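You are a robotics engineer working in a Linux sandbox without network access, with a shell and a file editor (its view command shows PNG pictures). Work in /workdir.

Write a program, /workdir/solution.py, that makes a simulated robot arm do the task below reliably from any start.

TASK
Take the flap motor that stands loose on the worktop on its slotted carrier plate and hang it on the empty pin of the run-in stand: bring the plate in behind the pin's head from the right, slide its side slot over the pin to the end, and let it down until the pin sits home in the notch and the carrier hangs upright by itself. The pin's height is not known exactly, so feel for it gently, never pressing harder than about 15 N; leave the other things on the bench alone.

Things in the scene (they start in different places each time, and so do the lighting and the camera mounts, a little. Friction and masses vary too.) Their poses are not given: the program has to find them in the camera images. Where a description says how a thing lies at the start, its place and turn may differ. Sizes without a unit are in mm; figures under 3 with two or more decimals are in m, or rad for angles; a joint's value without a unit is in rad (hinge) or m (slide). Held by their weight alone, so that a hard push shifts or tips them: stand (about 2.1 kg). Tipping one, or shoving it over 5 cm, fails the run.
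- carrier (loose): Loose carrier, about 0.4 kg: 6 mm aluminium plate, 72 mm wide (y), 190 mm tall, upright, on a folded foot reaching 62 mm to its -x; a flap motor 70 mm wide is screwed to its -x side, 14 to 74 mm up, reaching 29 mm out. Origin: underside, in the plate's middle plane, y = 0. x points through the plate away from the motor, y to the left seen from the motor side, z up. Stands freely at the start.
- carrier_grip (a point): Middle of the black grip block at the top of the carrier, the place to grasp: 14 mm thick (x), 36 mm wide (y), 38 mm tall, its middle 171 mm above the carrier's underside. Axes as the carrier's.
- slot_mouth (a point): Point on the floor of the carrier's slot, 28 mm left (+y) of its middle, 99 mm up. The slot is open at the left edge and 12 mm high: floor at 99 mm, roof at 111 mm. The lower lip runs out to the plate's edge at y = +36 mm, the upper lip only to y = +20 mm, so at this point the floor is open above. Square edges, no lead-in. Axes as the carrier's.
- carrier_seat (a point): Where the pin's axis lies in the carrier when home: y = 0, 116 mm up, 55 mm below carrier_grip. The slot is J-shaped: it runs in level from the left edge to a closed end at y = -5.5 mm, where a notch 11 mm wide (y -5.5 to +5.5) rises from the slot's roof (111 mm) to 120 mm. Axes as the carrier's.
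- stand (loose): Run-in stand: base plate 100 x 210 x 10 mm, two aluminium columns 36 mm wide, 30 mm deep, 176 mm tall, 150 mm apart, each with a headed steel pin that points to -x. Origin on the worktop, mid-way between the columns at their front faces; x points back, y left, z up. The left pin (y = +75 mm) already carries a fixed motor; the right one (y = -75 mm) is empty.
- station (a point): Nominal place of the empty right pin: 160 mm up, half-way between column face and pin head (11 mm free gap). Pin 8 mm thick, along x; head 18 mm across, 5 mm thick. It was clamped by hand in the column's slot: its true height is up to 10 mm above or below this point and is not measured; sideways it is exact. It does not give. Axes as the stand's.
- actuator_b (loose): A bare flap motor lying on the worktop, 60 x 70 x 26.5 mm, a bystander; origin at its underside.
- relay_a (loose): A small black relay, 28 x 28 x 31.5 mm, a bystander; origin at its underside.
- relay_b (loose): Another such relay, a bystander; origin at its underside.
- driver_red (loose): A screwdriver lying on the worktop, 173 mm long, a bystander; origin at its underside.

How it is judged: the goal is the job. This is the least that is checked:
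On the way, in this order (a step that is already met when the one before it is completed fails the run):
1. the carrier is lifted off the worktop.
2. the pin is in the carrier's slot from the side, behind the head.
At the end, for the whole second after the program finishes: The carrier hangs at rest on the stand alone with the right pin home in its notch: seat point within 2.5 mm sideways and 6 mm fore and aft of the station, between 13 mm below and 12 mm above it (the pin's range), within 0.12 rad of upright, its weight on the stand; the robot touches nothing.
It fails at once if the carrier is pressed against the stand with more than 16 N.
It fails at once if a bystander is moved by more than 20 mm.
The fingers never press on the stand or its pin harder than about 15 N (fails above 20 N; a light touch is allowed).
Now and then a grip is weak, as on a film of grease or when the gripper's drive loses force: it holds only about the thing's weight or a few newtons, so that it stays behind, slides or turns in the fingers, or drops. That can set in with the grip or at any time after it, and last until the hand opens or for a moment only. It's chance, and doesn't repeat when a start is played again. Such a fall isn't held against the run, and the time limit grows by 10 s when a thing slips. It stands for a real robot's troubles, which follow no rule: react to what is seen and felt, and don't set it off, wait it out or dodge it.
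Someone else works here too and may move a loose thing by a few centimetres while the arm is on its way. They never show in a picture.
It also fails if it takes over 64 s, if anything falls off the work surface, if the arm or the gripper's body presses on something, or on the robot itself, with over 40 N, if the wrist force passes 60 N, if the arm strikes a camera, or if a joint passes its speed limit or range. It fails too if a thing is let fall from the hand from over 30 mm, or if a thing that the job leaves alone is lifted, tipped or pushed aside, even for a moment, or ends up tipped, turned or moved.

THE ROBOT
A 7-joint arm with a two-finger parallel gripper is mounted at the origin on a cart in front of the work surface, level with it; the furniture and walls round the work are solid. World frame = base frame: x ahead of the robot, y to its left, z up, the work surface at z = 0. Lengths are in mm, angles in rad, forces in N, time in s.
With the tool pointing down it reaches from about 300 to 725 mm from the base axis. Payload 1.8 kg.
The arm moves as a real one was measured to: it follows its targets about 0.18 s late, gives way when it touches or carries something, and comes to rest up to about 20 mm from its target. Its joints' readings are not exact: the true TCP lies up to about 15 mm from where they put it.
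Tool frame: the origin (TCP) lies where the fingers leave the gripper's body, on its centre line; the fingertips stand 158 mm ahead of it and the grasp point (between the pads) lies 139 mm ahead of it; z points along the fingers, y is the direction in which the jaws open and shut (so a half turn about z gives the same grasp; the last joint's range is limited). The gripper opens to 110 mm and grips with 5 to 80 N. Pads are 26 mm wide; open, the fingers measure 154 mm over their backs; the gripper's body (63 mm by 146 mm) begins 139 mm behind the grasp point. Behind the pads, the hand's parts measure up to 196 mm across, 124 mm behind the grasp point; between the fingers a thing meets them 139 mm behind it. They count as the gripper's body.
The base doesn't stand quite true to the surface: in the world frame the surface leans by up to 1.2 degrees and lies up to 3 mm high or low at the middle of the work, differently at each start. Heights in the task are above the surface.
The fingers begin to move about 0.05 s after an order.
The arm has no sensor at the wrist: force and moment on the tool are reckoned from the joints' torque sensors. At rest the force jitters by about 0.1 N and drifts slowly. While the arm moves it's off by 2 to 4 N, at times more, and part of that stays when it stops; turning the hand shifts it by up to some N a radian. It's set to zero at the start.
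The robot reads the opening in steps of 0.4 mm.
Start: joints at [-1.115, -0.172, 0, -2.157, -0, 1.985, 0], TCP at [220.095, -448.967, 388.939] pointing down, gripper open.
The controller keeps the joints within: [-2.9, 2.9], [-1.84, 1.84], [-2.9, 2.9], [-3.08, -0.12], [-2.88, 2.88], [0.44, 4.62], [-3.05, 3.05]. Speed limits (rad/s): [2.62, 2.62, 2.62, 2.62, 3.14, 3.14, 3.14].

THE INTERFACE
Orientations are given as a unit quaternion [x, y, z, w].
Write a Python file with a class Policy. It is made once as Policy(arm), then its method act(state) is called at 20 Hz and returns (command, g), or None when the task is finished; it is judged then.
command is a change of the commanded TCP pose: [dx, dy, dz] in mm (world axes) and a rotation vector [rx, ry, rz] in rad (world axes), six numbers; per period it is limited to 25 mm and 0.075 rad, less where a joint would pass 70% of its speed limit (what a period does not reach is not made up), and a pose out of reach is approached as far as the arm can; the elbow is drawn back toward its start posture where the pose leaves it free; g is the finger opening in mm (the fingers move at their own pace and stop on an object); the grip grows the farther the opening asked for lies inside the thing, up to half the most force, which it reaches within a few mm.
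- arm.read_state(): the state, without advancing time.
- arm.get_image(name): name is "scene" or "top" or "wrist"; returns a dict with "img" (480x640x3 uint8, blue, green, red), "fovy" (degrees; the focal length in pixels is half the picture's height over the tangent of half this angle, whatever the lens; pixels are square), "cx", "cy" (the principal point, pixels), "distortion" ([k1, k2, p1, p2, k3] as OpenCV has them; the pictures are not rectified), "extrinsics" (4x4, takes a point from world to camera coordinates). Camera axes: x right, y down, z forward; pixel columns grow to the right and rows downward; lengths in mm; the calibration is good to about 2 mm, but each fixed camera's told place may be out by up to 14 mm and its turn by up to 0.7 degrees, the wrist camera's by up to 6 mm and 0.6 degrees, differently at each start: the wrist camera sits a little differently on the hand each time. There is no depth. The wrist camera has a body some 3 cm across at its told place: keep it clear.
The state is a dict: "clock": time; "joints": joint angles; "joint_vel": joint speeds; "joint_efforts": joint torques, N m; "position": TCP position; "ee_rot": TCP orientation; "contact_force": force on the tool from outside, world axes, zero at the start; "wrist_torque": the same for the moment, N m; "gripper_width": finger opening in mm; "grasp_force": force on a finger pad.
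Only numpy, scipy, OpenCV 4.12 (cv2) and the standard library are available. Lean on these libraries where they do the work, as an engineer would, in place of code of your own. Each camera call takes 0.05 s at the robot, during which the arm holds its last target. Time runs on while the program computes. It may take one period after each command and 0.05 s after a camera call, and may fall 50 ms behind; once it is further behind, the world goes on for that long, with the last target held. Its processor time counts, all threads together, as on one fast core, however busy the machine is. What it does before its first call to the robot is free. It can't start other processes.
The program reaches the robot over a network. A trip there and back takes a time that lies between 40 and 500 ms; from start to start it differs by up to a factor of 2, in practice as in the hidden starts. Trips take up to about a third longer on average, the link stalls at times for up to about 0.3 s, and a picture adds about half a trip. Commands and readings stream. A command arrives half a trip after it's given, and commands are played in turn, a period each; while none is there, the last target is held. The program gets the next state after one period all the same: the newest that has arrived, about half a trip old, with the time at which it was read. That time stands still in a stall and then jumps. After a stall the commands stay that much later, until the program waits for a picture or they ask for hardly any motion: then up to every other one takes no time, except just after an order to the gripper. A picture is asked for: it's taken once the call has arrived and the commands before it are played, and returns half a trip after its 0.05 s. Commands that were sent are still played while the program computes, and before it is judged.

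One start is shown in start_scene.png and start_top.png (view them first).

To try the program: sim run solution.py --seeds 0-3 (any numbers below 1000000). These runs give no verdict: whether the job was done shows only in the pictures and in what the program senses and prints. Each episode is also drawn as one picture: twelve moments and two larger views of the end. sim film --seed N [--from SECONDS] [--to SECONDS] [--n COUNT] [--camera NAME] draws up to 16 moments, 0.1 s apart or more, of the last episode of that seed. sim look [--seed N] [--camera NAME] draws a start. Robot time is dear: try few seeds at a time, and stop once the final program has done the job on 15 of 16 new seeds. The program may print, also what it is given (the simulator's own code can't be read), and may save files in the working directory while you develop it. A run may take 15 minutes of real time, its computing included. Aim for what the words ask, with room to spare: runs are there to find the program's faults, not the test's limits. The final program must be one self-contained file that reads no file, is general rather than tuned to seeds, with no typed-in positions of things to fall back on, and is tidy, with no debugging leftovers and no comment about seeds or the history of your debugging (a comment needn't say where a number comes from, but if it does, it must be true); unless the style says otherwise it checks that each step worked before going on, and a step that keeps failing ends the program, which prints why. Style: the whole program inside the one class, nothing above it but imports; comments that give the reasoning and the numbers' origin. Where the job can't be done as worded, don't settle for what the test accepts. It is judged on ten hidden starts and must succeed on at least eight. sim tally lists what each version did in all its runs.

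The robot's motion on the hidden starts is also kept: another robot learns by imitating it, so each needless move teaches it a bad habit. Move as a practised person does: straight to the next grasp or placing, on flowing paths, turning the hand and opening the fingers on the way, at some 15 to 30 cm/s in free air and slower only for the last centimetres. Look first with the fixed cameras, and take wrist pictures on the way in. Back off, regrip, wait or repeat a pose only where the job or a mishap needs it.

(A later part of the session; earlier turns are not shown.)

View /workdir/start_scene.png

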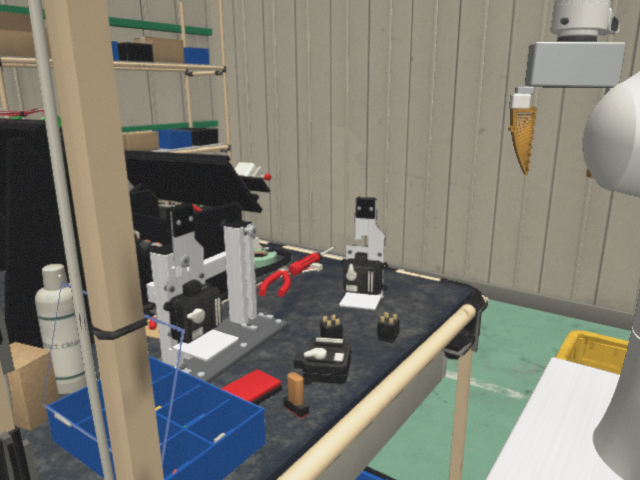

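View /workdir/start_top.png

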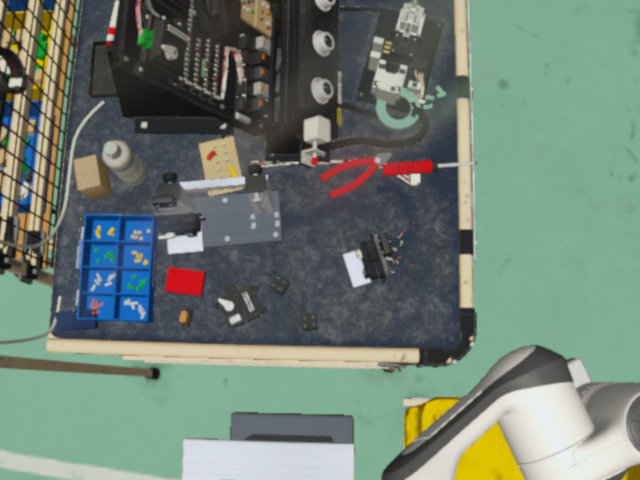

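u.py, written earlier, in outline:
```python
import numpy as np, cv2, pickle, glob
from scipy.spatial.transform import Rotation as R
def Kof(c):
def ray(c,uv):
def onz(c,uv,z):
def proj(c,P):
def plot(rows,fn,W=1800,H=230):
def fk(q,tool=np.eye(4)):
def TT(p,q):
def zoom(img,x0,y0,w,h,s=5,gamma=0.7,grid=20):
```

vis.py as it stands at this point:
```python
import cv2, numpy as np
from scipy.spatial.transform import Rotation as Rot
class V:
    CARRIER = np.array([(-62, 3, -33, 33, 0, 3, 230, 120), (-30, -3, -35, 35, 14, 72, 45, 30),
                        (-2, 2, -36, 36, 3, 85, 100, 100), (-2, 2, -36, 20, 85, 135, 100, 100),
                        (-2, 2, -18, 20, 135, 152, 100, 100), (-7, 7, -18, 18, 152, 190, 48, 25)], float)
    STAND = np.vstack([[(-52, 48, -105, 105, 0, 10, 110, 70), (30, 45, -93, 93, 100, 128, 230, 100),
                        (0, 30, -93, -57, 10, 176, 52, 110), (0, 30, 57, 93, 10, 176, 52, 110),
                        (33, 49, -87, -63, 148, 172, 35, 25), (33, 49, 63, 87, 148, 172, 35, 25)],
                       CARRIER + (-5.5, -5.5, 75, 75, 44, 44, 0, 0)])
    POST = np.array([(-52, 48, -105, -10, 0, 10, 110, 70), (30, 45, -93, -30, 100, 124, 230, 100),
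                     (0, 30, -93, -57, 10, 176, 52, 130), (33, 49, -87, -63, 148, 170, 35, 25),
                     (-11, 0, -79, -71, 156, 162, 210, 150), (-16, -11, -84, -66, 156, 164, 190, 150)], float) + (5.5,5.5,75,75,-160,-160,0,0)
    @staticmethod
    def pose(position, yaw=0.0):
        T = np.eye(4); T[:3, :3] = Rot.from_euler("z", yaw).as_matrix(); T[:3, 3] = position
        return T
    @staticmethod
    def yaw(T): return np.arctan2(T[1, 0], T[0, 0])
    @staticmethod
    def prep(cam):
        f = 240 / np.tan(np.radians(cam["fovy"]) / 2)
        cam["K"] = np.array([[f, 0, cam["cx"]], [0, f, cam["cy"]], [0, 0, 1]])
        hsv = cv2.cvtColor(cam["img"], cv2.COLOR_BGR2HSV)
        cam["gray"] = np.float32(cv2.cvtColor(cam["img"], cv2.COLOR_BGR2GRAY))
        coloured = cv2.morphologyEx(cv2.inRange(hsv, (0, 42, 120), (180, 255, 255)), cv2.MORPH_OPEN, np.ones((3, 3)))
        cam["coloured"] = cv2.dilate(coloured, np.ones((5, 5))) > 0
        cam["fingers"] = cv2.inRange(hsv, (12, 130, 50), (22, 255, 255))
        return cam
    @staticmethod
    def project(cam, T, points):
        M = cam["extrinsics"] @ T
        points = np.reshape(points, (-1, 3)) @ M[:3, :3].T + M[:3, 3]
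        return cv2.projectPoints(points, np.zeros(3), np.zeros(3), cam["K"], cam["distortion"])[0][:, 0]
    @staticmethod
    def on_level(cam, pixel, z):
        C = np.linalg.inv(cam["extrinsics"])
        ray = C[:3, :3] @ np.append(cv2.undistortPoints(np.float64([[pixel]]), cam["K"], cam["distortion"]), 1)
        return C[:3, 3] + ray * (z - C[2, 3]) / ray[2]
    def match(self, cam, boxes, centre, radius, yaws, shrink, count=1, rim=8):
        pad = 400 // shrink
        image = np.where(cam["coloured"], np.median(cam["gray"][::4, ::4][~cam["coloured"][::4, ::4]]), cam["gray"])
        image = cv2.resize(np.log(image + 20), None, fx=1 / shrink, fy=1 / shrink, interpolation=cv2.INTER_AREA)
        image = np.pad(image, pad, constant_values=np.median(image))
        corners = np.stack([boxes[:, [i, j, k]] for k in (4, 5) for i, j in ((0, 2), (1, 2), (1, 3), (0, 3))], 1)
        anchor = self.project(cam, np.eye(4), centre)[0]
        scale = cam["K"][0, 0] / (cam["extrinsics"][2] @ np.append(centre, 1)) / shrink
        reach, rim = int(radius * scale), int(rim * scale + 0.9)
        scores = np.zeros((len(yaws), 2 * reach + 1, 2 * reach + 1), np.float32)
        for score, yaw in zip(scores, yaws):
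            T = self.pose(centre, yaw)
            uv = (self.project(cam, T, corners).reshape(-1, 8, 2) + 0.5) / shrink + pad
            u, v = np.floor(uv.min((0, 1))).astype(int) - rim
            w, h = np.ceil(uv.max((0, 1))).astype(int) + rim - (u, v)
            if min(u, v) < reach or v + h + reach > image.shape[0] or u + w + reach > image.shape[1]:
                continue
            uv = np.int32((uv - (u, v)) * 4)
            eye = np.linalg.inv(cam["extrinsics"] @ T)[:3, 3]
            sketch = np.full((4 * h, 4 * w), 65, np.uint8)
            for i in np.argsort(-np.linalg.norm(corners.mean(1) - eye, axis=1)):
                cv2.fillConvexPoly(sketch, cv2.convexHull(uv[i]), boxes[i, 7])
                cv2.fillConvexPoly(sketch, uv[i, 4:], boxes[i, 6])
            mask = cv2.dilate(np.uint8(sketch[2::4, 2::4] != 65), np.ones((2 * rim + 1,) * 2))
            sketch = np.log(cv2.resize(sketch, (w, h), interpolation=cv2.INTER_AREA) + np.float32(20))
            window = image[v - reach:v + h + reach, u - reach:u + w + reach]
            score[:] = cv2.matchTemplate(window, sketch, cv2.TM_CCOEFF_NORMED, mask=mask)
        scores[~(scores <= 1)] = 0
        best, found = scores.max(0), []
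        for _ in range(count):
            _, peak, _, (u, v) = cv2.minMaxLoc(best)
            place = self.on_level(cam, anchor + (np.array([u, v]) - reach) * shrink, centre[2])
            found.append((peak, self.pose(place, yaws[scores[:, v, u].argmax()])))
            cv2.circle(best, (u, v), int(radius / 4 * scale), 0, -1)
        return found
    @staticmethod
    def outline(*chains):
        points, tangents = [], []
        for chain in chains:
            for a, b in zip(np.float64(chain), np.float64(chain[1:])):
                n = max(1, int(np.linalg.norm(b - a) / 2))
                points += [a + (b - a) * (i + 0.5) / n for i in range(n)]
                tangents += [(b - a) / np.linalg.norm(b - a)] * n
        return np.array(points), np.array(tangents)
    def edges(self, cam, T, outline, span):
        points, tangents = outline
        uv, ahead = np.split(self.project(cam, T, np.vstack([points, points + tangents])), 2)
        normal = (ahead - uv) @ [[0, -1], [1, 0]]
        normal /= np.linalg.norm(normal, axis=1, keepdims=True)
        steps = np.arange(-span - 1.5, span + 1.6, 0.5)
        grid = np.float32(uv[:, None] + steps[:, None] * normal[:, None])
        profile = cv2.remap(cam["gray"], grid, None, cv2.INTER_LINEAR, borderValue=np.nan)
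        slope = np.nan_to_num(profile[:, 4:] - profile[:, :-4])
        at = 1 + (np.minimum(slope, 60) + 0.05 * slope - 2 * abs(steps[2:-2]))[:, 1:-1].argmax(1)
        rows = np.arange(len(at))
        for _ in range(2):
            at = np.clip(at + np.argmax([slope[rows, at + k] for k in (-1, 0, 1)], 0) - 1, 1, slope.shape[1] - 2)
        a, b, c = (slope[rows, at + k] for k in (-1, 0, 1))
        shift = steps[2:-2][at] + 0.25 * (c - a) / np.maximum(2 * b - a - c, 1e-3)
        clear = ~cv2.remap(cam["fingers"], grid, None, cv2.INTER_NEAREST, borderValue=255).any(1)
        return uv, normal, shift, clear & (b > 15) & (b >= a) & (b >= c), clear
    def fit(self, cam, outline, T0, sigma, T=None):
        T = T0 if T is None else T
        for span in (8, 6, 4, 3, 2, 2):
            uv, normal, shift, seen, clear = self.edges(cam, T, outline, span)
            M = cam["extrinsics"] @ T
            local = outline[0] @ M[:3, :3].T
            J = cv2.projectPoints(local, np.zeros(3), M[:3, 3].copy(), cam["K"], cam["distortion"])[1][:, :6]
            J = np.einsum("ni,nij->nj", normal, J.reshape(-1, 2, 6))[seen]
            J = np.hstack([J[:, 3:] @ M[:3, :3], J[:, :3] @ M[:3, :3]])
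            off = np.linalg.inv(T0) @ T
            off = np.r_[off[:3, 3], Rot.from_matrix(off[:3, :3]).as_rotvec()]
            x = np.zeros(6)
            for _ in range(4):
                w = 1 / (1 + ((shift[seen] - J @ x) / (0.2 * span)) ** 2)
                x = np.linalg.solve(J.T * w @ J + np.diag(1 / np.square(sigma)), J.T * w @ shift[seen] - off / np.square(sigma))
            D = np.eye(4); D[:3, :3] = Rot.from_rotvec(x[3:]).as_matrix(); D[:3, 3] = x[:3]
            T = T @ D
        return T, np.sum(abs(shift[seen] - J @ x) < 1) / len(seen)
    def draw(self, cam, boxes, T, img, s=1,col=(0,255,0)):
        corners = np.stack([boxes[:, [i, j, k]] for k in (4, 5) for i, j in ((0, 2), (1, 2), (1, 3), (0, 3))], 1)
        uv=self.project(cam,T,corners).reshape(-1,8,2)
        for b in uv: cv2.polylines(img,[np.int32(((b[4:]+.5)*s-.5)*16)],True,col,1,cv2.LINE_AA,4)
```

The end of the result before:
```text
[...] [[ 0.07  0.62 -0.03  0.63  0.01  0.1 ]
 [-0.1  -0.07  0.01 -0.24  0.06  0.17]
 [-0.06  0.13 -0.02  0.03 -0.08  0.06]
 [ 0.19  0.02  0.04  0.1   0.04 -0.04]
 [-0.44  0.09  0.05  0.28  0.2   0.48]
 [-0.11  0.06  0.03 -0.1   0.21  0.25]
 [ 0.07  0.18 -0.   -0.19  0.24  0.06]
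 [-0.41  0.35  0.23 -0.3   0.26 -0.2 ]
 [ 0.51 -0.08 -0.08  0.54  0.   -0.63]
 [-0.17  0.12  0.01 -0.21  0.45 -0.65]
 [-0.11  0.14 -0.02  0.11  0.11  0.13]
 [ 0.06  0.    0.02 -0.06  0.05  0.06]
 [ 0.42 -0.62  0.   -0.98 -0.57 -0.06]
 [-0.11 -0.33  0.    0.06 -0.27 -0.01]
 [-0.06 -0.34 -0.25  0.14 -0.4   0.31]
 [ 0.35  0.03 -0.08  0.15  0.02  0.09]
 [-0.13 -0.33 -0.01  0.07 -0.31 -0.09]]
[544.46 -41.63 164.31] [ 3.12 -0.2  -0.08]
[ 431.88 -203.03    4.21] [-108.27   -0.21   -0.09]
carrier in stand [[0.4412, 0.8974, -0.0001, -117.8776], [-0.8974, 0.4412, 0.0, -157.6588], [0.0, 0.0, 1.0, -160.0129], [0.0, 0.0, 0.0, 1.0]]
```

```bash
cd /workdir; cat > solution.py <<'E'
from collections import deque

import cv2
import numpy as np
from scipy.spatial.transform import Rotation


class Policy:
    """Hangs the flap motor's carrier on the empty pin of the run-in stand.

    The fixed cameras find carrier and stand roughly. The wrist camera then sees both in one picture, so
    that the errors of its mount and of the joint readings drop out. The pin's height is found by touch.

    Three frames share the task's axes (x through the plate, y left, z up). The carrier's has its origin at
    the seat and the stand's at the station. The hand's lies where the seat of a well-gripped carrier is.
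    Lengths are in mm. The job is a generator that yields one command a period.
    """

    class Slipped(Exception):
        """The carrier is no longer held as it was gripped."""

    class Missed(Exception):
        """A step did not end as it should; it may be tried again."""

    class Failed(Exception):
        """There is no sense in going on."""

    # ---- The things. Sizes that the task does not give were measured in wrist pictures.
    SEAT = 116.0       # above the carrier's underside
    STATION = 160.0    # above the worktop
    # Boxes for template pictures: x0, x1, y0, y1, z0, z1 in the task's frames, grey of top, grey of sides.
    CARRIER_BOXES = np.array([
        (-62, 3, -33, 33, 0, 3, 230, 120),       # foot
        (-30, -3, -35, 35, 14, 72, 45, 30),      # motor
        (-2, 2, -36, 36, 3, 85, 100, 100),       # plate, in three pieces
        (-2, 2, -36, 20, 85, 135, 100, 100),
        (-2, 2, -18, 20, 135, 152, 100, 100),
        (-7, 7, -18, 18, 152, 190, 48, 25)], float)  # grip block
    STAND_BOXES = np.array([
        (-52, 48, -105, 105, 0, 10, 110, 70),    # base plate
        (30, 45, -93, 93, 100, 127, 230, 100),   # cross bar
        (0, 30, -93, -57, 10, 178, 52, 110),     # columns with their black caps
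        (0, 30, 57, 93, 10, 178, 52, 110),
        (33, 49, -87, -63, 148, 172, 35, 25),    # clamp knobs
        (33, 49, 63, 87, 148, 172, 35, 25)], float)
    POST_BOXES = np.array([                      # what the wrist camera sees round the empty pin
        (30, 45, -93, -45, 120, 127, 160, 160),  # cross bar
        (0, 30, -93, -57, 176, 178, 30, 30),     # cap
        (33, 49, -87, -63, 158, 162, 20, 20),    # knob
        (-11, 0, -79, -71, 158, 162, 140, 140),  # pin
        (-16, -11, -84, -66, 158, 162, 120, 120)], float)  # its head

    # ---- The arm.
    DT = 0.05
    START = (220.095, -448.967, 388.939, -1.115)  # the task's start: TCP, and the turn of its first joint
    # Jaws across the block's thickness, which centres the plate in them. Of the two such grasps this is the
    # one with the camera over the slot's open side: from the other, the fingers hide the pin.
    TCP_TO_HAND = np.array([[0, 1, 0, 0], [1, 0, 0, 0], [0, 0, -1, 139 + 55], [0, 0, 0, 1]], float)
    # Modified DH rows (a, d, alpha) of a Franka arm; they reproduce the TCP readings from the joint readings.
    LINKS = ((0, 333, 0), (0, 0, -90), (0, 316, 90), (82.5, 0, 90), (-82.5, 384, -90), (0, 0, 90), (88, 107, 90))
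    # A spring model (SI units) that reproduces recorded slow moves: springs at the flange and in the joints,
    # dry friction in the joints, and a weight that the controller leaves uncarried.
    FLANGE_SPRINGS = np.diag([400, 400, 400, 15, 15, 15])
    JOINT_SPRINGS = np.diag([40, 30, 50, 25, 35, 25, 10])
    FRICTION = np.array([0.5, 1.1, 0.5, 1.05, 0.75, 0.7, 0.4])
    HAND_WEIGHT = 4.3
    CARRIER_WEIGHT = 3.9
    LAG = 5            # periods from a command to the reading of its effect: 0.18 s and a trip
    WRIST_RANGE = 3.0  # of the last joint's 3.05 rad; the rest is left to the servo
    OPEN = 64.0        # 25 mm of room on either side of the block

    def __init__(self, arm):
        self.arm = arm
        to_seat = (0, 0, 0, 0, self.SEAT, self.SEAT, 0, 0)
        to_station = (-5.5, -5.5, -75, -75, self.STATION, self.STATION, 0, 0)
        fixed_motor = self.CARRIER_BOXES + (-5.5, -5.5, 75, 75, 44, 44, 0, 0)
        self.carrier_boxes = self.CARRIER_BOXES - to_seat
        self.stand_boxes = np.vstack([self.STAND_BOXES, fixed_motor]) - to_station
        self.post_boxes = self.POST_BOXES - to_station
        self.carrier_outline = self.outline((0, 0, self.SEAT), [
            [(-41, 33.4, 3), (-62, 33.4, 3), (-62, -33.4, 3), (-53, -33.4, 3)],  # foot
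            [(3, 36, 2), (-3, 36, 2)],                                           # plate's lower corner
            [(3, 20, 112.5), (-3.1, 20, 112.5), (-3.1, 11, 112.5)],              # upper lip
            [(-5, 17.7, 152), (5, 17.7, 152)], [(5, -18, 190), (-5, -18, 190)]])  # ends of the block
        screws = [[(x + 4.9 * np.cos(a), y + 4.9 * np.sin(a), 13) for a in np.linspace(0, 2 * np.pi, 13)]
                  for x, y in ((-42, -94.2), (-42, 0), (35, 0))]
        cap = [(x, -75 + y, 178.5) for x, y in ((0, -18.7), (0, 18.7), (30.2, 18.7), (30.2, -18.7), (0, -18.7))]
        self.stand_outline = self.outline((-5.5, -75, self.STATION), screws + [
            cap, [(45, -50, 127), (45, -10, 127)],                               # back of the cross bar
            [(-52.5, -10, 10), (-52.5, -60, 10)]])                               # front of the base plate

        # Poses in motion are vectors: position, then tilts about world x and y, then an unwrapped yaw.
        self.goal = np.array([*self.START[:3], 0, 0, self.START[3] - np.pi / 2]) - (0, 0, 194, 0, 0, 0)
        self.path = deque([self.goal.copy()] * (self.LAG + 1), self.LAG + 1)
        self.commanded = self.matrix(self.goal) @ np.linalg.inv(self.TCP_TO_HAND)
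        self.strokes = []
        self.time = 0.0
        self.trim = np.zeros(6)
        self.lead = np.zeros(6)
        self.pressing = np.zeros(3)
        self.careful = False
        self.opening = self.OPEN
        self.holding = False
        self.forces = deque(maxlen=8)
        self.state = self.mount = self.mount_error = None
        self.carrier = self.stand = self.grip = None
        self.script = self.job()

    def act(self, state):
        self.state = state
        self.forces.append(state["contact_force"])
        return next(self.script, None)

    # ------------------------------------------------------------------ the job

    def job(self):
        try:
            self.survey()
            for _ in range(4):
                try:
                    if not self.holding:
                        yield from self.pick()
                    yield from self.carry()
                    yield from self.hang()
                    yield from self.let_go()
                    print("The carrier hangs on the pin.")
                    return
                except self.Slipped as mishap:
                    print("Slip:", mishap)
                    raise self.Failed("slip")
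                except self.Missed as mishap:
                    print("Trying again:", mishap)
                    raise self.Failed("miss")
            raise self.Failed("the carrier would not go on the pin in four tries")
        except self.Failed as reason:
            print("Stopped:", reason)

    def survey(self):
        """Find stand and carrier with the fixed cameras, to within their 25 mm or so."""
        top, scene, wrist = (self.picture(name) for name in ("top", "scene", "wrist"))
        self.mount = wrist["extrinsics"] @ self.hand()
        # The worktop is the largest patch that the coloured rail and floor leave.
        _, labels, stats, _ = cv2.connectedComponentsWithStats(np.uint8(~top["coloured"]))
        top["coloured"] = labels != 1 + stats[1:, cv2.CC_STAT_AREA].argmax()
        middle = (512, 0)  # of the arm's reach, straight ahead
        _, rough = self.match(top, self.stand_boxes, (*middle, self.STATION), 230, np.arange(-4, 5) * 0.15, 3, 80)[0]
        score, self.stand = self.rematch(top, self.stand_boxes, rough, 0.03, 1, 80)
        if score < 0.55:
            raise self.Failed("the stand is not in the top picture")
        # From above, the carrier looks much the same turned half round about its bright foot. From the side
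        # it does not, so each candidate is scored in both pictures.
        candidates = []
        for _, rough in self.match(top, self.carrier_boxes, (middle[0], -60, self.SEAT), 230,
                                   np.arange(0, 2 * np.pi, 0.2), 3, 0, count=5):
            if np.linalg.norm(rough[:2, 3] - (self.stand @ (0, 150, 0, 1))[:2]) > 90:  # not the fixed motor
                above, pose = self.rematch(top, self.carrier_boxes, rough, 0.06, 1, 0)
                side, _ = self.match(scene, self.carrier_boxes, pose[:3, 3], 25, [self.yaw(pose)], 1, 0, rim=0)[0]
                candidates.append((above + side / 2, pose))
        score, self.carrier = max(candidates, key=lambda c: c[0], default=(0, None))
        if score < 0.9:
            raise self.Failed("no upright carrier is in the fixed cameras' pictures")

    def pick(self):
        """Come in over the carrier, look, go down round the grip block and close."""
        above = 72  # the fingertips then pass 34 mm over the block
        self.opening = self.OPEN
        self.stroke(self.grasp_pose(above))
        for _ in range(5):
            yield from self.play()
            if not self.find_carrier(self.picture("wrist")):
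                raise self.Failed("the wrist camera sees no upright carrier")
            aside = np.linalg.norm(self.grasp_pose(0)[:2] - self.goal[:2])
            turn = abs(self.grasp_pose(0)[5] - self.goal[5])
            self.stroke(self.grasp_pose(above), speed=150)
            if aside < 30 and turn < 0.3:
                break
        else:
            raise self.Failed("the carrier does not stay where it was seen")
        self.careful = True
        yield from self.play(lead=0.4 if aside < 15 else 0.2)
        self.stroke(self.grasp_pose(0), speed=150)
        for _ in range(3):
            yield from self.play()
            yield from self.settle((2, 3, 3), 0.8)
            if not self.find_carrier(self.picture("wrist")):
                raise self.Failed("the carrier is not between the fingers")
            off = np.linalg.inv(self.hand()) @ self.carrier[:, 3]
            if np.all(abs(off[:3]) < (3, 5, 5)):
                break
            self.stroke(self.grasp_pose(0), speed=60)
        self.opening = 0.0
        self.halt()
        for _ in range(20):
            yield from self.rest(1)
            if self.state["grasp_force"] > 30:
                break
        if not 9 < self.state["gripper_width"] < 17:  # the 14 mm block reads 12 mm, gripped
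            raise self.Missed("the fingers did not close on the grip block")
        self.holding = True
        self.grip = self.pose((0, off[1], off[2]))

    def carry(self):
        """Lift the carrier and take it, turning, to a place in front and to the right of the pin."""
        self.careful = False
        # From here the camera sees the pin, and the carrier clears a stand that is 40 mm out of place.
        target = self.at_stand(-50, -80, 10)
        lift = self.goal.copy()
        lift[2] = target[2]
        # The foot sweeps a circle of 70 mm, so a long turn is made well clear of the column.
        away = lift[:2] - self.stand[:2, 3]
        turning = abs(target[5] - lift[5])
        if turning > 0.8:
            lift[:2] += away * max(0, 125 / np.linalg.norm(away) - 1)
        self.stroke(lift, speed=150)
        yield from self.play(lead=0.25)
        self.stroke(np.append(self.goal[:5], target[5]))
        travel = self.duration(np.append(target[:5] - self.goal[:5], 0), 220)
        yield from self.play(lead=travel)
        self.stroke(target, speed=220)
        yield from self.play()
        self.look_at_both()

    def hang(self):
        """Bring the lower lip under the pin, feel for it, slide the slot over it and let the carrier down."""
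        self.careful = True
        # With the seat 3 mm below the station, the slot's floor passes under the head of the lowest pin.
        low = -3
        # The plate's edge meets the column's side at y = -54: it goes by with 4.5 mm to spare.
        self.stroke(self.at_stand(-2, -64, low), speed=120)
        yield from self.play()
        yield from self.settle((2.5, 6, 3), 1.0)
        # At y = -30 the pin is over the lower lip, and its head is clear of the upper one. The plate runs a
        # little nearer the column than the head: brushing the column does no harm.
        self.stroke(self.at_stand(0.5, -30, low), speed=50)
        yield from self.play(limit=6)
        self.look_at_both()
        self.stroke(self.at_stand(0.5, -30, low), speed=30)
        yield from self.settle((1.5, 2, 3), 1.2)

        touched = yield from self.feel((0, 0, 1), 36, 15)
        pin = self.seat()[2] - 13  # a pin on the slot's floor is 13 mm below the seat
        if not touched or abs(pin) > 14:
            raise self.Missed("the pin was not felt within its range")
        # 2 mm down puts the 8 mm pin in the middle of the 12 mm slot.
        self.halt(self.at_stand(0.5, -30, pin + 11))
        yield from self.rest(0)
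        self.stroke(self.at_stand(0, -7, pin + 11), speed=25)
        yield from self.play(lead=0.15, limit=6)
        touched = yield from self.feel((0, 1, 0), 20, 15)
        end = self.seat()[1]
        if not touched or abs(end - 1.5) > 3:  # the closed end stops the seat 1.5 mm past the pin
            raise self.Missed("the slot did not slide over the pin to its end")
        self.halt(self.at_stand(0, end - 1.2, pin + 11))
        touched = yield from self.feel((0, 0, -1), 24, 18, force=3)
        if not touched or abs(self.seat()[2] - pin) > 3:  # outside the notch it would stop 9 mm higher
            raise self.Missed("the pin did not go home in the notch")
        self.pin = pin

    def let_go(self):
        """Open, rise clear and see that the carrier hangs."""
        self.carrier = self.hand() @ self.grip
        self.holding = False
        self.opening = 44.0
        self.halt(self.vector(self.hand()))
        for _ in range(15):
            yield from self.tick()
            if self.state["gripper_width"] > 30:
                break
        self.stroke(self.goal + (0, 0, 70, 0, 0, 0), speed=180)
        yield from self.play()
        yield from self.rest(3)
        camera = self.picture("wrist")
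        self.carrier, seen = self.fit(camera, self.carrier_outline, self.carrier, (3, 3, 3, 0.05, 0.05, 0.05))
        self.stand, _ = self.fit(camera, self.stand_outline, self.stand, (2, 2, 2, 0.005, 0.005, 0.01))
        hung = np.linalg.inv(self.stand) @ self.carrier
        if seen < 0.5 or np.any(abs(hung[:3, 3] - (0, 0, self.pin)) > (5, 3, 7)) or hung[2, 2] < np.cos(0.12):
            raise self.Failed("the carrier was let go but is not seen to hang home")

    # ------------------------------------------------------------------ where things are

    def hand(self):
        tcp = np.eye(4)
        tcp[:3, :3] = Rotation.from_quat(self.state["ee_rot"]).as_matrix()
        tcp[:3, 3] = self.state["position"]
        return tcp @ self.TCP_TO_HAND

    def seat(self):
        """The held carrier's seat in the stand's frame."""
        return (np.linalg.inv(self.stand) @ self.hand() @ self.grip)[:3, 3]

    def at_stand(self, *seat):
        """The hand's pose that holds the carrier square to the stand, with its seat there."""
        target = self.vector(self.stand @ self.pose(seat) @ np.linalg.inv(self.grip))
        target[5] = (target[5] + np.pi) % (2 * np.pi) - np.pi
        return target

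    def grasp_pose(self, above):
        """The hand's pose over the carrier, with a yaw that the last joint can reach.

        The joint falls 0.3 rad short of a full turn; in that gap the closing jaws turn the carrier the rest.
        """
        target = self.vector(self.carrier @ self.pose((0, 0, above)))
        centre = np.arctan2(target[1], target[0]) - np.pi / 2
        wanted = target[5] + 2 * np.pi * np.array([-1, 0, 1])
        reached = np.clip(wanted, centre - self.WRIST_RANGE, centre + self.WRIST_RANGE)
        cost = abs(reached - self.goal[5]) + abs(reached - self.yaw(self.stand)) + 25 * abs(reached - wanted)
        target[5] = reached[cost.argmin()]
        return target

    def find_carrier(self, camera):
        """Measure the standing carrier in a wrist picture; it may have been moved since it was last seen."""
        if self.mount_error is None:
            self.calibrate(camera)
        place, yaw = self.carrier[:3, 3], self.yaw(self.carrier)
        spread = (10, 10, 6, 0.015, 0.015, 0.1)
        pose, seen = self.fit(camera, self.carrier_outline, self.carrier, spread)
        for yaws in (yaw + np.arange(-4, 5) * 0.1, np.arange(0, 2 * np.pi, 0.15)):
            if seen > 0.8:
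                break
            for _, rough in self.match(camera, self.carrier_boxes, place, 90, yaws, 5, 0, count=2):
                _, rough = self.rematch(camera, self.carrier_boxes, rough, 0.03, 2, 0)
                pose, seen = max((pose, seen), self.fit(camera, self.carrier_outline, rough, spread),
                                 key=lambda c: c[1])
                if seen > 0.8:
                    break
        if seen > 0.55:
            self.carrier = pose
        return seen > 0.55

    def look_at_both(self):
        """Measure, in one wrist picture, how the carrier sits in the hand and where the stand is."""
        camera = self.picture("wrist")
        hand = np.linalg.inv(camera["extrinsics"]) @ self.mount
        held, seen = self.fit(camera, self.carrier_outline, hand @ self.grip, (3, 3, 3, 0.03, 0.03, 0.03))
        grip = np.linalg.inv(hand) @ held
        if seen < 0.6 or np.linalg.norm(grip[:3, 3] - self.grip[:3, 3]) > 7:
            raise self.Slipped("the carrier has shifted in the fingers")
        self.grip = grip
        spread = (10, 10, 6, 0.015, 0.015, 0.05)
        pose, seen = self.fit(camera, self.stand_outline, self.stand, spread)
        if seen < 0.75:
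            yaws = self.yaw(self.stand) + np.arange(-2, 3) * 0.1
            for _, rough in self.match(camera, self.post_boxes, self.stand[:3, 3], 70, yaws, 4, 178, count=3):
                _, rough = self.rematch(camera, self.post_boxes, rough, 0.025, 2, 178)
                pose, seen = max((pose, seen), self.fit(camera, self.stand_outline, rough, spread),
                                 key=lambda c: c[1])
                if seen > 0.75:
                    break
        if seen < 0.5:
            raise self.Failed("the wrist camera does not see the stand")
        self.stand = pose

    # ------------------------------------------------------------------ seeing

    def picture(self, name):
        camera = dict(self.arm.get_image(name))
        self.state = self.arm.read_state()
        self.path.extend([self.path[-1]] * 3)  # the arm has had that long to catch up
        focal = 240 / np.tan(np.radians(camera["fovy"]) / 2)
        camera["K"] = np.array([[focal, 0, camera["cx"]], [0, focal, camera["cy"]], [0, 0, 1]])
        camera["distortion"] = np.asarray(camera["distortion"], float)
        camera["grey"] = np.float32(cv2.cvtColor(camera["img"], cv2.COLOR_BGR2GRAY))
        # Carrier and stand are black, grey and white; whatever is bright and coloured is something else.
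        hsv = cv2.cvtColor(camera["img"], cv2.COLOR_BGR2HSV)
        coloured = cv2.morphologyEx(cv2.inRange(hsv, (0, 42, 120), (180, 255, 255)), cv2.MORPH_OPEN, np.ones((3, 3)))
        camera["coloured"] = cv2.dilate(coloured, np.ones((5, 5))) > 0
        camera["fingers"] = cv2.morphologyEx(cv2.inRange(hsv, (12, 130, 50), (22, 255, 255)), cv2.MORPH_OPEN,
                                             np.ones((2, 2)), anchor=(0, 0))
        if name == "wrist" and self.mount_error is not None:
            camera["extrinsics"] = self.mount_error @ camera["extrinsics"]
        return camera

    def calibrate(self, camera):
        """Correct the wrist camera's told place (out by up to 6 mm) from where it sees the fingertips."""
        hand = np.linalg.inv(camera["extrinsics"]) @ self.mount
        rows, sums = [], []
        _, labels, stats, _ = cv2.connectedComponentsWithStats(camera["fingers"])
        v, u = np.nonzero((stats[:, cv2.CC_STAT_AREA] > 5000)[labels] & (labels > 0))
        for side in (-1, 1):
            # A fingertip's inner corner on the camera's side: half a pad from the middle, 158 mm from the TCP.
            corner = np.array([side * self.state["gripper_width"] / 2, 13, 194 - 158])
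            told = self.project(camera, hand, corner)[0]
            near = np.hypot(u - told[0], v - told[1]) < 40
            if not near.any():
                raise self.Failed("the wrist camera does not see the fingertips")
            pixel = np.array([u[near][v[near] <= v[near].min() + 4][::-side], v[near][v[near] <= v[near].min() + 4][::-side]], float)
            pixel = np.array([side * (side * pixel[0]).min() - side * 0.5, pixel[1].min() - 0.5])
            ray = cv2.undistortPoints(pixel[None, None], camera["K"], camera["distortion"]).ravel()
            across = np.column_stack([np.eye(2), -ray])
            rows.append(across)
            sums.append(-across @ (self.mount @ np.append(corner, 1))[:3])
        self.mount_error = self.pose(np.linalg.lstsq(np.vstack(rows), np.concatenate(sums), rcond=None)[0])
        self.mount = self.mount_error @ self.mount
        camera["extrinsics"] = self.mount_error @ camera["extrinsics"]

    @staticmethod
    def project(camera, pose, points):
        view = camera["extrinsics"] @ pose
        points = np.reshape(points, (-1, 3)) @ view[:3, :3].T + view[:3, 3]
        return cv2.projectPoints(points, np.zeros(3), np.zeros(3), camera["K"], camera["distortion"])[0][:, 0]

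    def match(self, camera, boxes, place, radius, yaws, shrink, level, count=1, rim=8):
        """The best (score, pose) pairs of an upright thing within `radius` of `place`.

        The thing is sketched at each yaw, with a rim of worktop, and correlated with the shrunk picture. The
        logarithm of the grey lets black on dark count beside white. A shift in the picture is turned into one
        in the world at the height `level`, where the thing's telling parts are.
        """
        plain = np.median(camera["grey"][::4, ::4][~camera["coloured"][::4, ::4]])
        image = np.log(np.where(camera["coloured"], plain, camera["grey"]) + 20)
        image = cv2.resize(image, None, fx=1 / shrink, fy=1 / shrink, interpolation=cv2.INTER_AREA)
        pad = 300 // shrink
        image = np.pad(image, pad, constant_values=np.log(plain + 20))
        corners = np.stack([boxes[:, [i, j, k]] for k in (4, 5) for i, j in ((0, 2), (1, 2), (1, 3), (0, 3))], 1)
        anchor = self.project(camera, np.eye(4), (*place[:2], level))[0]
        scale = camera["K"][0, 0] / (camera["extrinsics"][2] @ (*place[:2], level, 1)) / shrink
        reach, rim = int(radius * scale), int(np.ceil(rim * scale))
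        scores = np.zeros((len(yaws), 2 * reach + 1, 2 * reach + 1), np.float32)
        worktop = 65
        for score, yaw in zip(scores, yaws):
            pose = self.pose(place, yaw)
            pixels = (self.project(camera, pose, corners).reshape(-1, 8, 2) + 0.5) / shrink + pad
            u, v = np.floor(pixels.min((0, 1))).astype(int) - rim
            w, h = np.ceil(pixels.max((0, 1))).astype(int) + rim - (u, v)
            if min(u, v) < reach or v + h + reach > image.shape[0] or u + w + reach > image.shape[1]:
                continue
            pixels = np.int32((pixels - (u, v)) * 4)  # drawn four times as large, for smooth edges
            sketch = np.full((4 * h, 4 * w), worktop, np.uint8)
            eye = np.linalg.inv(camera["extrinsics"] @ pose)[:3, 3]
            for i in np.argsort(-np.linalg.norm(corners.mean(1) - eye, axis=1)):
                cv2.fillConvexPoly(sketch, cv2.convexHull(pixels[i]), boxes[i, 7])
                cv2.fillConvexPoly(sketch, pixels[i, 4:], boxes[i, 6])
            mask = cv2.dilate(np.uint8(sketch[2::4, 2::4] != worktop), np.ones((2 * rim + 1, 2 * rim + 1)))
            sketch = np.log(cv2.resize(sketch, (w, h), interpolation=cv2.INTER_AREA) + np.float32(20))
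            window = image[v - reach:v + h + reach, u - reach:u + w + reach]
            score[:] = cv2.matchTemplate(window, sketch, cv2.TM_CCOEFF_NORMED, mask=mask)
        scores[~(scores <= 1)] = 0  # a blank window divides by zero
        best, found = scores.max(0), []
        to_world = np.linalg.inv(camera["extrinsics"])
        for _ in range(count):
            _, peak, _, (u, v) = cv2.minMaxLoc(best)
            pixel = anchor + (np.array([u, v]) - reach) * shrink
            ray = to_world[:3, :3] @ np.append(
                cv2.undistortPoints(pixel[None, None], camera["K"], camera["distortion"]), 1)
            x, y, _ = to_world[:3, 3] + ray * (level - to_world[2, 3]) / ray[2]
            found.append((peak, self.pose((x, y, place[2]), yaws[scores[:, v, u].argmax()])))
            cv2.circle(best, (u, v), reach // 4, 0, -1)
        return found

    def rematch(self, camera, boxes, rough, step, shrink, level):
        """Match again, finer, with the sketch in the perspective of the place that was found."""
        return self.match(camera, boxes, rough[:3, 3], 16, self.yaw(rough) + np.arange(-3, 4) * step, shrink, level)[0]

    @staticmethod
    def outline(origin, chains):
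        """Points 2 mm apart, and their tangents, on edges that have the brighter side to their left."""
        points, tangents = [], []
        for chain in chains:
            for a, b in zip(np.float64(chain), np.float64(chain[1:])):
                length = np.linalg.norm(b - a)
                count = max(1, round(length / 2))
                points += [a + (b - a) * (i + 0.5) / count for i in range(count)]
                tangents += [(b - a) / length] * count
        return np.array(points) - origin, np.array(tangents)

    def edges(self, camera, pose, outline, span):
        """Across each outline point, up to `span` pixels: the normal, the way to the edge, whether there is one."""
        points, tangents = outline
        pixels, ahead = np.split(self.project(camera, pose, np.vstack([points, points + tangents])), 2)
        normals = (ahead - pixels) @ [[0, -1], [1, 0]]
        normals /= np.linalg.norm(normals, axis=1, keepdims=True)
        steps = np.arange(-span - 1.5, span + 1.6, 0.5)
        grid = np.float32(pixels[:, None] + steps[:, None] * normals[:, None])
        profile = cv2.remap(camera["grey"], grid, None, cv2.INTER_LINEAR)
        hidden = cv2.remap(camera["fingers"], grid, None, cv2.INTER_NEAREST, borderValue=255).any(1)
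        rise, steps = profile[:, 4:] - profile[:, :-4], steps[2:-2]
        # Of the peaks of the rise, a clear one near by is taken before a stronger one farther off.
        before, here, after = rise[:, :-2], rise[:, 1:-1], rise[:, 2:]
        merit = np.where((here >= before) & (here > after) & (here > 15),
                         np.minimum(here, 60) - 2 * abs(steps[1:-1]), -np.inf)
        at = np.arange(len(merit)), merit.argmax(1)
        between = (after[at] - before[at]) / np.maximum(2 * here[at] - before[at] - after[at], 1e-3)
        return normals, steps[1:-1][at[1]] + between / 4, np.isfinite(merit[at]) & ~hidden

    def fit(self, camera, outline, guess, spread):
        """Pull a thing's outline onto the picture's edges; returns its pose and the share of points that fit.

        `spread` tells how far the guess may be out, along and about the thing's axes.
        """
        pose, prior = guess, 1 / np.square(spread)
        for span in (8, 6, 4, 3, 2, 2):
            normals, shifts, seen = self.edges(camera, pose, outline, span)
            view = camera["extrinsics"] @ pose
            turn = view[:3, :3]
            slopes = cv2.projectPoints(outline[0] @ turn.T, np.zeros(3), view[:3, 3].copy(),
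                                       camera["K"], camera["distortion"])[1][:, :6]
            slopes = np.einsum("ni,nij->nj", normals, slopes.reshape(-1, 2, 6))[seen]
            slopes, shifts = np.hstack([slopes[:, 3:] @ turn, slopes[:, :3] @ turn]), shifts[seen]
            off, step = self.vector(np.linalg.inv(guess) @ pose, 0), np.zeros(6)
            for _ in range(4):  # Cauchy weights, so that stray edges count little
                weighted = slopes.T / (1 + ((shifts - slopes @ step) / (0.2 * span)) ** 2)
                step = np.linalg.solve(weighted @ slopes + np.diag(prior), weighted @ shifts - prior * off)
            pose = pose @ self.matrix(step)
        return pose, np.sum(abs(shifts - slopes @ step) < 1) / len(seen)

    # ------------------------------------------------------------------ moving

    @staticmethod
    def matrix(vector):
        pose = np.eye(4)
        pose[:3, :3] = Rotation.from_euler("zyx", vector[:2:-1]).as_matrix()
        pose[:3, 3] = vector[:3]
        return pose

    def vector(self, pose, near=None):
        """The pose as a vector, with the yaw that lies nearest to `near`, or to the hand's."""
        near = self.goal[5] if near is None else near
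        vector = np.append(pose[:3, 3], Rotation.from_matrix(pose[:3, :3]).as_euler("zyx")[::-1])
        vector[5] = near + (vector[5] - near + np.pi) % (2 * np.pi) - np.pi
        return vector

    def pose(self, position, yaw=0.0):
        return self.matrix(np.array([*position, 0, 0, yaw]))

    @staticmethod
    def yaw(pose):
        return np.arctan2(pose[1, 0], pose[0, 0])

    @staticmethod
    def duration(change, speed):
        """Time for a stroke with 0.4 s ramps; 1.35 rad/s keeps a turn under the 0.075 rad a period."""
        return 0.4 + max(np.linalg.norm(change[:3]) / speed, np.linalg.norm(change[3:]) / 1.35)

    def stroke(self, target, speed=270):
        """Start a smooth move to `target`. Strokes add up, so one that starts early rounds the corner."""
        self.strokes.append((target - self.goal, self.time, self.duration(target - self.goal, speed)))
        self.goal = target.copy()

    def halt(self, target=None):
        """Drop all strokes and hold `target`, or the place that the path has reached."""
        self.strokes = []
        self.goal = (self.path[-1] if target is None else target).copy()
        self.path.extend([self.goal.copy()] * (self.LAG + 1))

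    def play(self, lead=0.0, limit=12.0):
        """Run until the strokes have `lead` seconds left; stop if the force changes by `limit` near things."""
        zero = np.mean(self.forces, 0)
        while any(start + time - lead > self.time + 1e-6 for _, start, time in self.strokes):
            yield from self.tick()
            if self.careful and np.linalg.norm(self.force() - zero) > limit:
                raise self.Missed("the way was blocked")

    def settle(self, tolerance, patience):
        """Run until the hand is within `tolerance` of its goal, along its own axes."""
        for _ in range(int(patience / self.DT)):
            hand = self.hand()
            if np.all(abs((self.goal[:3] - hand[:3, 3]) @ hand[:3, :3]) < tolerance):
                return
            yield from self.tick()

    def force(self):
        return np.mean(list(self.forces)[-2:], 0)

    def feel(self, axis, reach, speed, force=2.0):
        """Creep along an axis of the stand until something stops the hand; returns whether it did.

        The force reading wanders by over 1 N, so a touch must also show as the hand staying behind its path.
        The arm gives 2 mm a newton: in the time the news takes, the force grows by only about 1 N.
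        """
        axis = self.pressing = self.stand[:3, :3] @ axis
        zero = np.mean(self.forces, 0)
        travelled = deque(maxlen=5)
        try:
            for _ in range(int(reach / speed / self.DT)):
                self.goal[:3] += axis * speed * self.DT
                yield from self.tick()
                travelled.append(self.hand()[:3, 3] @ axis)
                behind = self.path[0][:3] @ axis - travelled[-1]
                stopped = travelled[-1] - travelled[0] < 0.3 * speed * 4 * self.DT
                push = (zero - self.force()) @ axis
                if stopped and (behind > 2 and push > force or behind > 8) or push > 6:
                    return True
            return False
        finally:
            self.pressing = np.zeros(3)

    def rest(self, periods):
        for _ in range(periods):
            yield np.zeros(6), self.opening

    def tick(self):
        """Advance the path by one period and command it."""
        self.time += self.DT
        self.strokes = [s for s in self.strokes if s[1] + s[2] > self.time]
        point = self.goal.copy()
        for change, start, time in self.strokes:
            t, ramp = self.time - start, min(0.4, time / 2)
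            done = t - ramp / 2 + (max(ramp - t, 0) ** 2 - max(t - time + ramp, 0) ** 2) / (2 * ramp)
            point -= change * (1 - done / (time - ramp))
        self.path.append(point)
        clock = self.state["clock"]
        yield self.servo(), self.opening
        # Commands given during a stall of the link would stay late. Near things, wait it out, and as long
        # again: empty commands are played at double speed until the queue has caught up.
        stalled = 0
        while self.careful and self.state["clock"] == clock:
            stalled += 1
            yield from self.rest(1)
        if stalled > 1:
            yield from self.rest(stalled)
            self.path.extend([point] * stalled)
        if self.holding and self.state["gripper_width"] < 8:
            raise self.Slipped("the fingers are empty")

    def servo(self):
        """The command that keeps the hand on its path.

        Left alone, the soft arm sags by 8 to 16 mm and sticks up to 9 mm short, where the pin allows 2 mm.
        So the target is led by the spring travel that carries the weight and most of each joint's friction,
        and a slow integrator takes up the rest.
        """
        hand, wanted = self.hand(), self.matrix(self.path[0])
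        error = np.append((wanted[:3, 3] - hand[:3, 3]) / 1000,
                          Rotation.from_matrix(wanted[:3, :3] @ hand[:3, :3].T).as_rotvec())
        rate = (self.path[-1] - self.path[-2]) / self.DT * (1e-3, 1e-3, 1e-3, 1, 1, 1)
        # In a fast move the error is mostly lag, and against a stop it is the stop: neither is integrated.
        moved = (self.path[-1] - self.path[0]) / (self.LAG * self.DT)
        gain = self.DT / (1 + (np.linalg.norm(moved[:3]) / 50) ** 2 + (moved[5] / 0.2) ** 2)
        free = error[:3] - self.pressing * (self.pressing @ error[:3])
        bound = np.array([0.015, 0.015, 0.015, 0.04, 0.04, 0.04])
        self.trim = np.clip(self.trim + gain * np.append(1.5 * free, error[3:]), -bound, bound)

        at_hand, at_flange = self.jacobians(hand[:3, 3])
        springs = at_flange.T @ self.FLANGE_SPRINGS @ at_flange + self.JOINT_SPRINGS
        heading = np.linalg.pinv(at_hand) @ (error * (1, 1, 1, 0.5, 0.5, 0.5) + 0.3 * rate)
        torque = 0.9 * self.FRICTION * np.tanh(heading / 0.002)
        torque += at_hand[2] * (self.HAND_WEIGHT + self.holding * self.CARRIER_WEIGHT)
        self.lead += 0.4 * (at_hand @ np.linalg.solve(springs, torque) - self.lead)

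        offset, target = self.trim + self.lead, self.matrix(self.path[-1])
        target[:3, 3] += offset[:3] * 1000
        target[:3, :3] = Rotation.from_rotvec(offset[3:]).as_matrix() @ target[:3, :3]
        target = target @ np.linalg.inv(self.TCP_TO_HAND)
        shift = target[:3, 3] - self.commanded[:3, 3]
        turn = Rotation.from_matrix(target[:3, :3] @ self.commanded[:3, :3].T).as_rotvec()
        shift *= 24 / max(24, np.linalg.norm(shift))
        turn *= 0.074 / max(0.074, np.linalg.norm(turn))
        self.commanded[:3, 3] += shift
        self.commanded[:3, :3] = Rotation.from_rotvec(turn).as_matrix() @ self.commanded[:3, :3]
        return np.append(shift, turn)

    def jacobians(self, point):
        """The arm's Jacobians, in m and rad, at `point` and at the flange."""
        frame, axes, origins = np.eye(4), [], []
        for (a, d, alpha), angle in zip(self.LINKS, self.state["joints"]):
            ca, sa, c, s = np.cos(np.radians(alpha)), np.sin(np.radians(alpha)), np.cos(angle), np.sin(angle)
            frame = frame @ [[c, -s, 0, a], [s * ca, c * ca, -sa, -d * sa], [s * sa, c * sa, ca, d * ca], [0, 0, 0, 1]]
            axes.append(frame[:3, 2])
            origins.append(frame[:3, 3])
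        return [np.hstack([np.cross(axes, (p - np.array(origins)) / 1000), axes]).T for p in (point, origins[-1])]
E
cat > tail.py <<'E'

import pickle, time, builtins
Base=Policy
class Policy(Base):
    def __init__(s,arm):
        super().__init__(arm); s.L=[]; s.P=[]; s.F=[]; s.tag=None; np.set_printoptions(suppress=True,precision=1,linewidth=200)
    def say(s,*a): print('%5.2f'%s.state['clock'],*a)
    def picture(s,name):
        c=super().picture(name)
        if s.tag is None: s.tag='%d'%(abs(c['extrinsics'][:3,3].sum())*100); print('tag',s.tag)
        s.P.append((name,{k:c[k] for k in ('img','fovy','cx','cy','distortion','extrinsics')},s.state)); return c
    def survey(s,*a):
        super().survey(*a); s.say('survey stand',s.stand[:3,3],'%.2f'%s.yaw(s.stand),'carrier',s.carrier[:3,3],'%.2f'%s.yaw(s.carrier))
    def fit(s,c,o,g,sp):
        T,q=super().fit(c,o,g,sp); s.F.append((len(s.P)-1,o is s.stand_outline,T,q,c['extrinsics'])); return T,q
    def find_carrier(s,c,*a):
        old=s.carrier; n=len(s.F); t=time.process_time(); r=super().find_carrier(c,*a)
        s.say('carrier',r,np.round([f[3]*100 for f in s.F[n:]]),'moved',s.carrier[:3,3]-old[:3,3],'%.2f'%(s.yaw(s.carrier)-s.yaw(old)),'in hand',s.vector(np.linalg.inv(s.hand())@s.carrier,0)*[1,1,1,100,100,100],'cpu %.2f'%(time.process_time()-t)); return r
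    def calibrate(s,c):
        super().calibrate(c); s.say('mount',s.mount_error[:3,3])
    def look_at_both(s,*a):
        old=s.stand; n=len(s.F)
        try: return super().look_at_both(*a)
        finally: s.say('both',np.round([f[3]*100 for f in s.F[n:]]),'stand moved',s.vector(np.linalg.inv(old)@s.stand,0)*[1,1,1,100,100,100],'grip',s.vector(s.grip,0)*[1,1,1,100,100,100],'seat',s.seat())
    def feel(s,axis,*a,**k):
        z=np.mean(s.forces,0); p=s.seat(); r=yield from super().feel(axis,*a,**k); s.say('feel',axis,r,'from',p,'to',s.seat(),'dF',s.force()-z); return r
    def act(s,st):
        try: r=super().act(st)
        except Exception:
            s.dump(); raise
        ok=s.grip is not None
        s.L.append(dict(st=st,path=s.path[-1].copy(),old=s.path[0].copy(),hand=s.vector(s.hand(),s.path[0][5]),trim=s.trim.copy(),lead=s.lead.copy(),cmd=s.commanded.copy(),seat=s.seat() if ok else np.zeros(3),hold=s.holding))
        if r is None:
            s.say('end',s.vector(np.linalg.inv(s.stand)@s.carrier,0)*[1,1,1,100,100,100],np.round([f[3]*100 for f in s.F[-2:]])); s.dump()
        return r
    def dump(s): pickle.dump((s.L,s.P,s.F),open('d/r%s.pkl'%s.tag,'wb'))
E
cat > run.sh <<'E'
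cat solution.py tail.py > dev.py; sim run dev.py --seeds $1
E
cat > pl.py <<'E'
from u import *; import sys
L,P,F=pickle.load(open('d/r%s.pkl'%sys.argv[1],'rb')); t0=float(sys.argv[2]) if len(sys.argv)>2 else 0
t1=float(sys.argv[3]) if len(sys.argv)>3 else 999
L=[l for l in L if t0<=l['st']['clock']<=t1]
t=np.array([l['st']['clock'] for l in L]); g=lambda k:np.array([l[k] for l in L]); s=lambda k:np.array([l['st'][k] for l in L])
e=g('hand')-g('old'); sp=np.linalg.norm(np.gradient(s('position'),axis=0),axis=1)/np.maximum(np.gradient(t),.03); f=s('contact_force')
plot([('speed',t,sp),('err',t,np.clip(e[:,:3],-8,8)),('rot err',t,np.clip(e[:,3:],-.03,.03)),('trim',t,g('trim')*[1000,1000,1000,300,300,300]),('seat',t,np.clip(g('seat'),-35,25)),('F',t,np.clip(f-np.median(f[len(f)//2:],0),-8,8)),('grip',t,np.c_[s('gripper_width'),s('grasp_force')])],'p.png')
E
sh run.sh 0
```

```text
seed 0: ran (16.17 s, 0.32 s of it while the program computed)
  peaks (forces smoothed over 0.04 s; joint_speed as a share of its limit): {'wrist_N': 7.83, 'joint_speed': 0.38}
  printed:
    tag 180064
     0.45 survey stand [550.3 -28.9 160. ] 0.06 carrier [ 437.6 -189.7  116. ] -1.08
     2.58 mount [ 1.4  5.2 -0.6]
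     2.58 carrier True [ 7. 99.] moved [ -6.9 -13.6   0.3] 0.02 in hand [  8.3 -15.6 -73.4  -0.7   1.8   3.5] cpu 0.06
     4.13 carrier True [96.] moved [0.7 1.5 0.8] 0.00 in hand [-1.   2.1  4.9  0.4 -0.7 -0.3] cpu 0.01
     6.39 both [91.  2. 93.] stand moved [ -7.2 -12.    0.6  -0.4   0.9  -1.1] grip [0.3 2.2 5.  0.  1.5 0.5] seat [-41.7 -65.   10.1]
     8.60 both [88. 84.] stand moved [ 0.6  0.1  0.7 -0.1 -0.   0. ] grip [ 0.2  2.2  5.  -0.1  1.5  0.5] seat [  0.4 -29.1  -3.2]
    10.15 feel (0, 0, 1) True from [  0.4 -29.1  -3.2] to [  0.1 -30.8  12.5] dF [ 0.6 -0.8 -2.2]
    12.39 feel (0, 1, 0) True from [ -0.1 -10.7   9.7] to [-0.4  2.1 10.1] dF [ 1.5 -2.   0.4]
    13.48 feel (0, 0, -1) True from [-0.4  2.1 10.1] to [ 0.4  1.4 -0.5] dF [-3.3  1.4  4.1]
    The carrier hangs on the pin.
    14.85 end [ 0.6  1.  -0.5 -0.2 -2.1 -0.2] [96. 66.]
seed 0 drawn, picture: /workdir/pics/film_29_0.png
1 run
```

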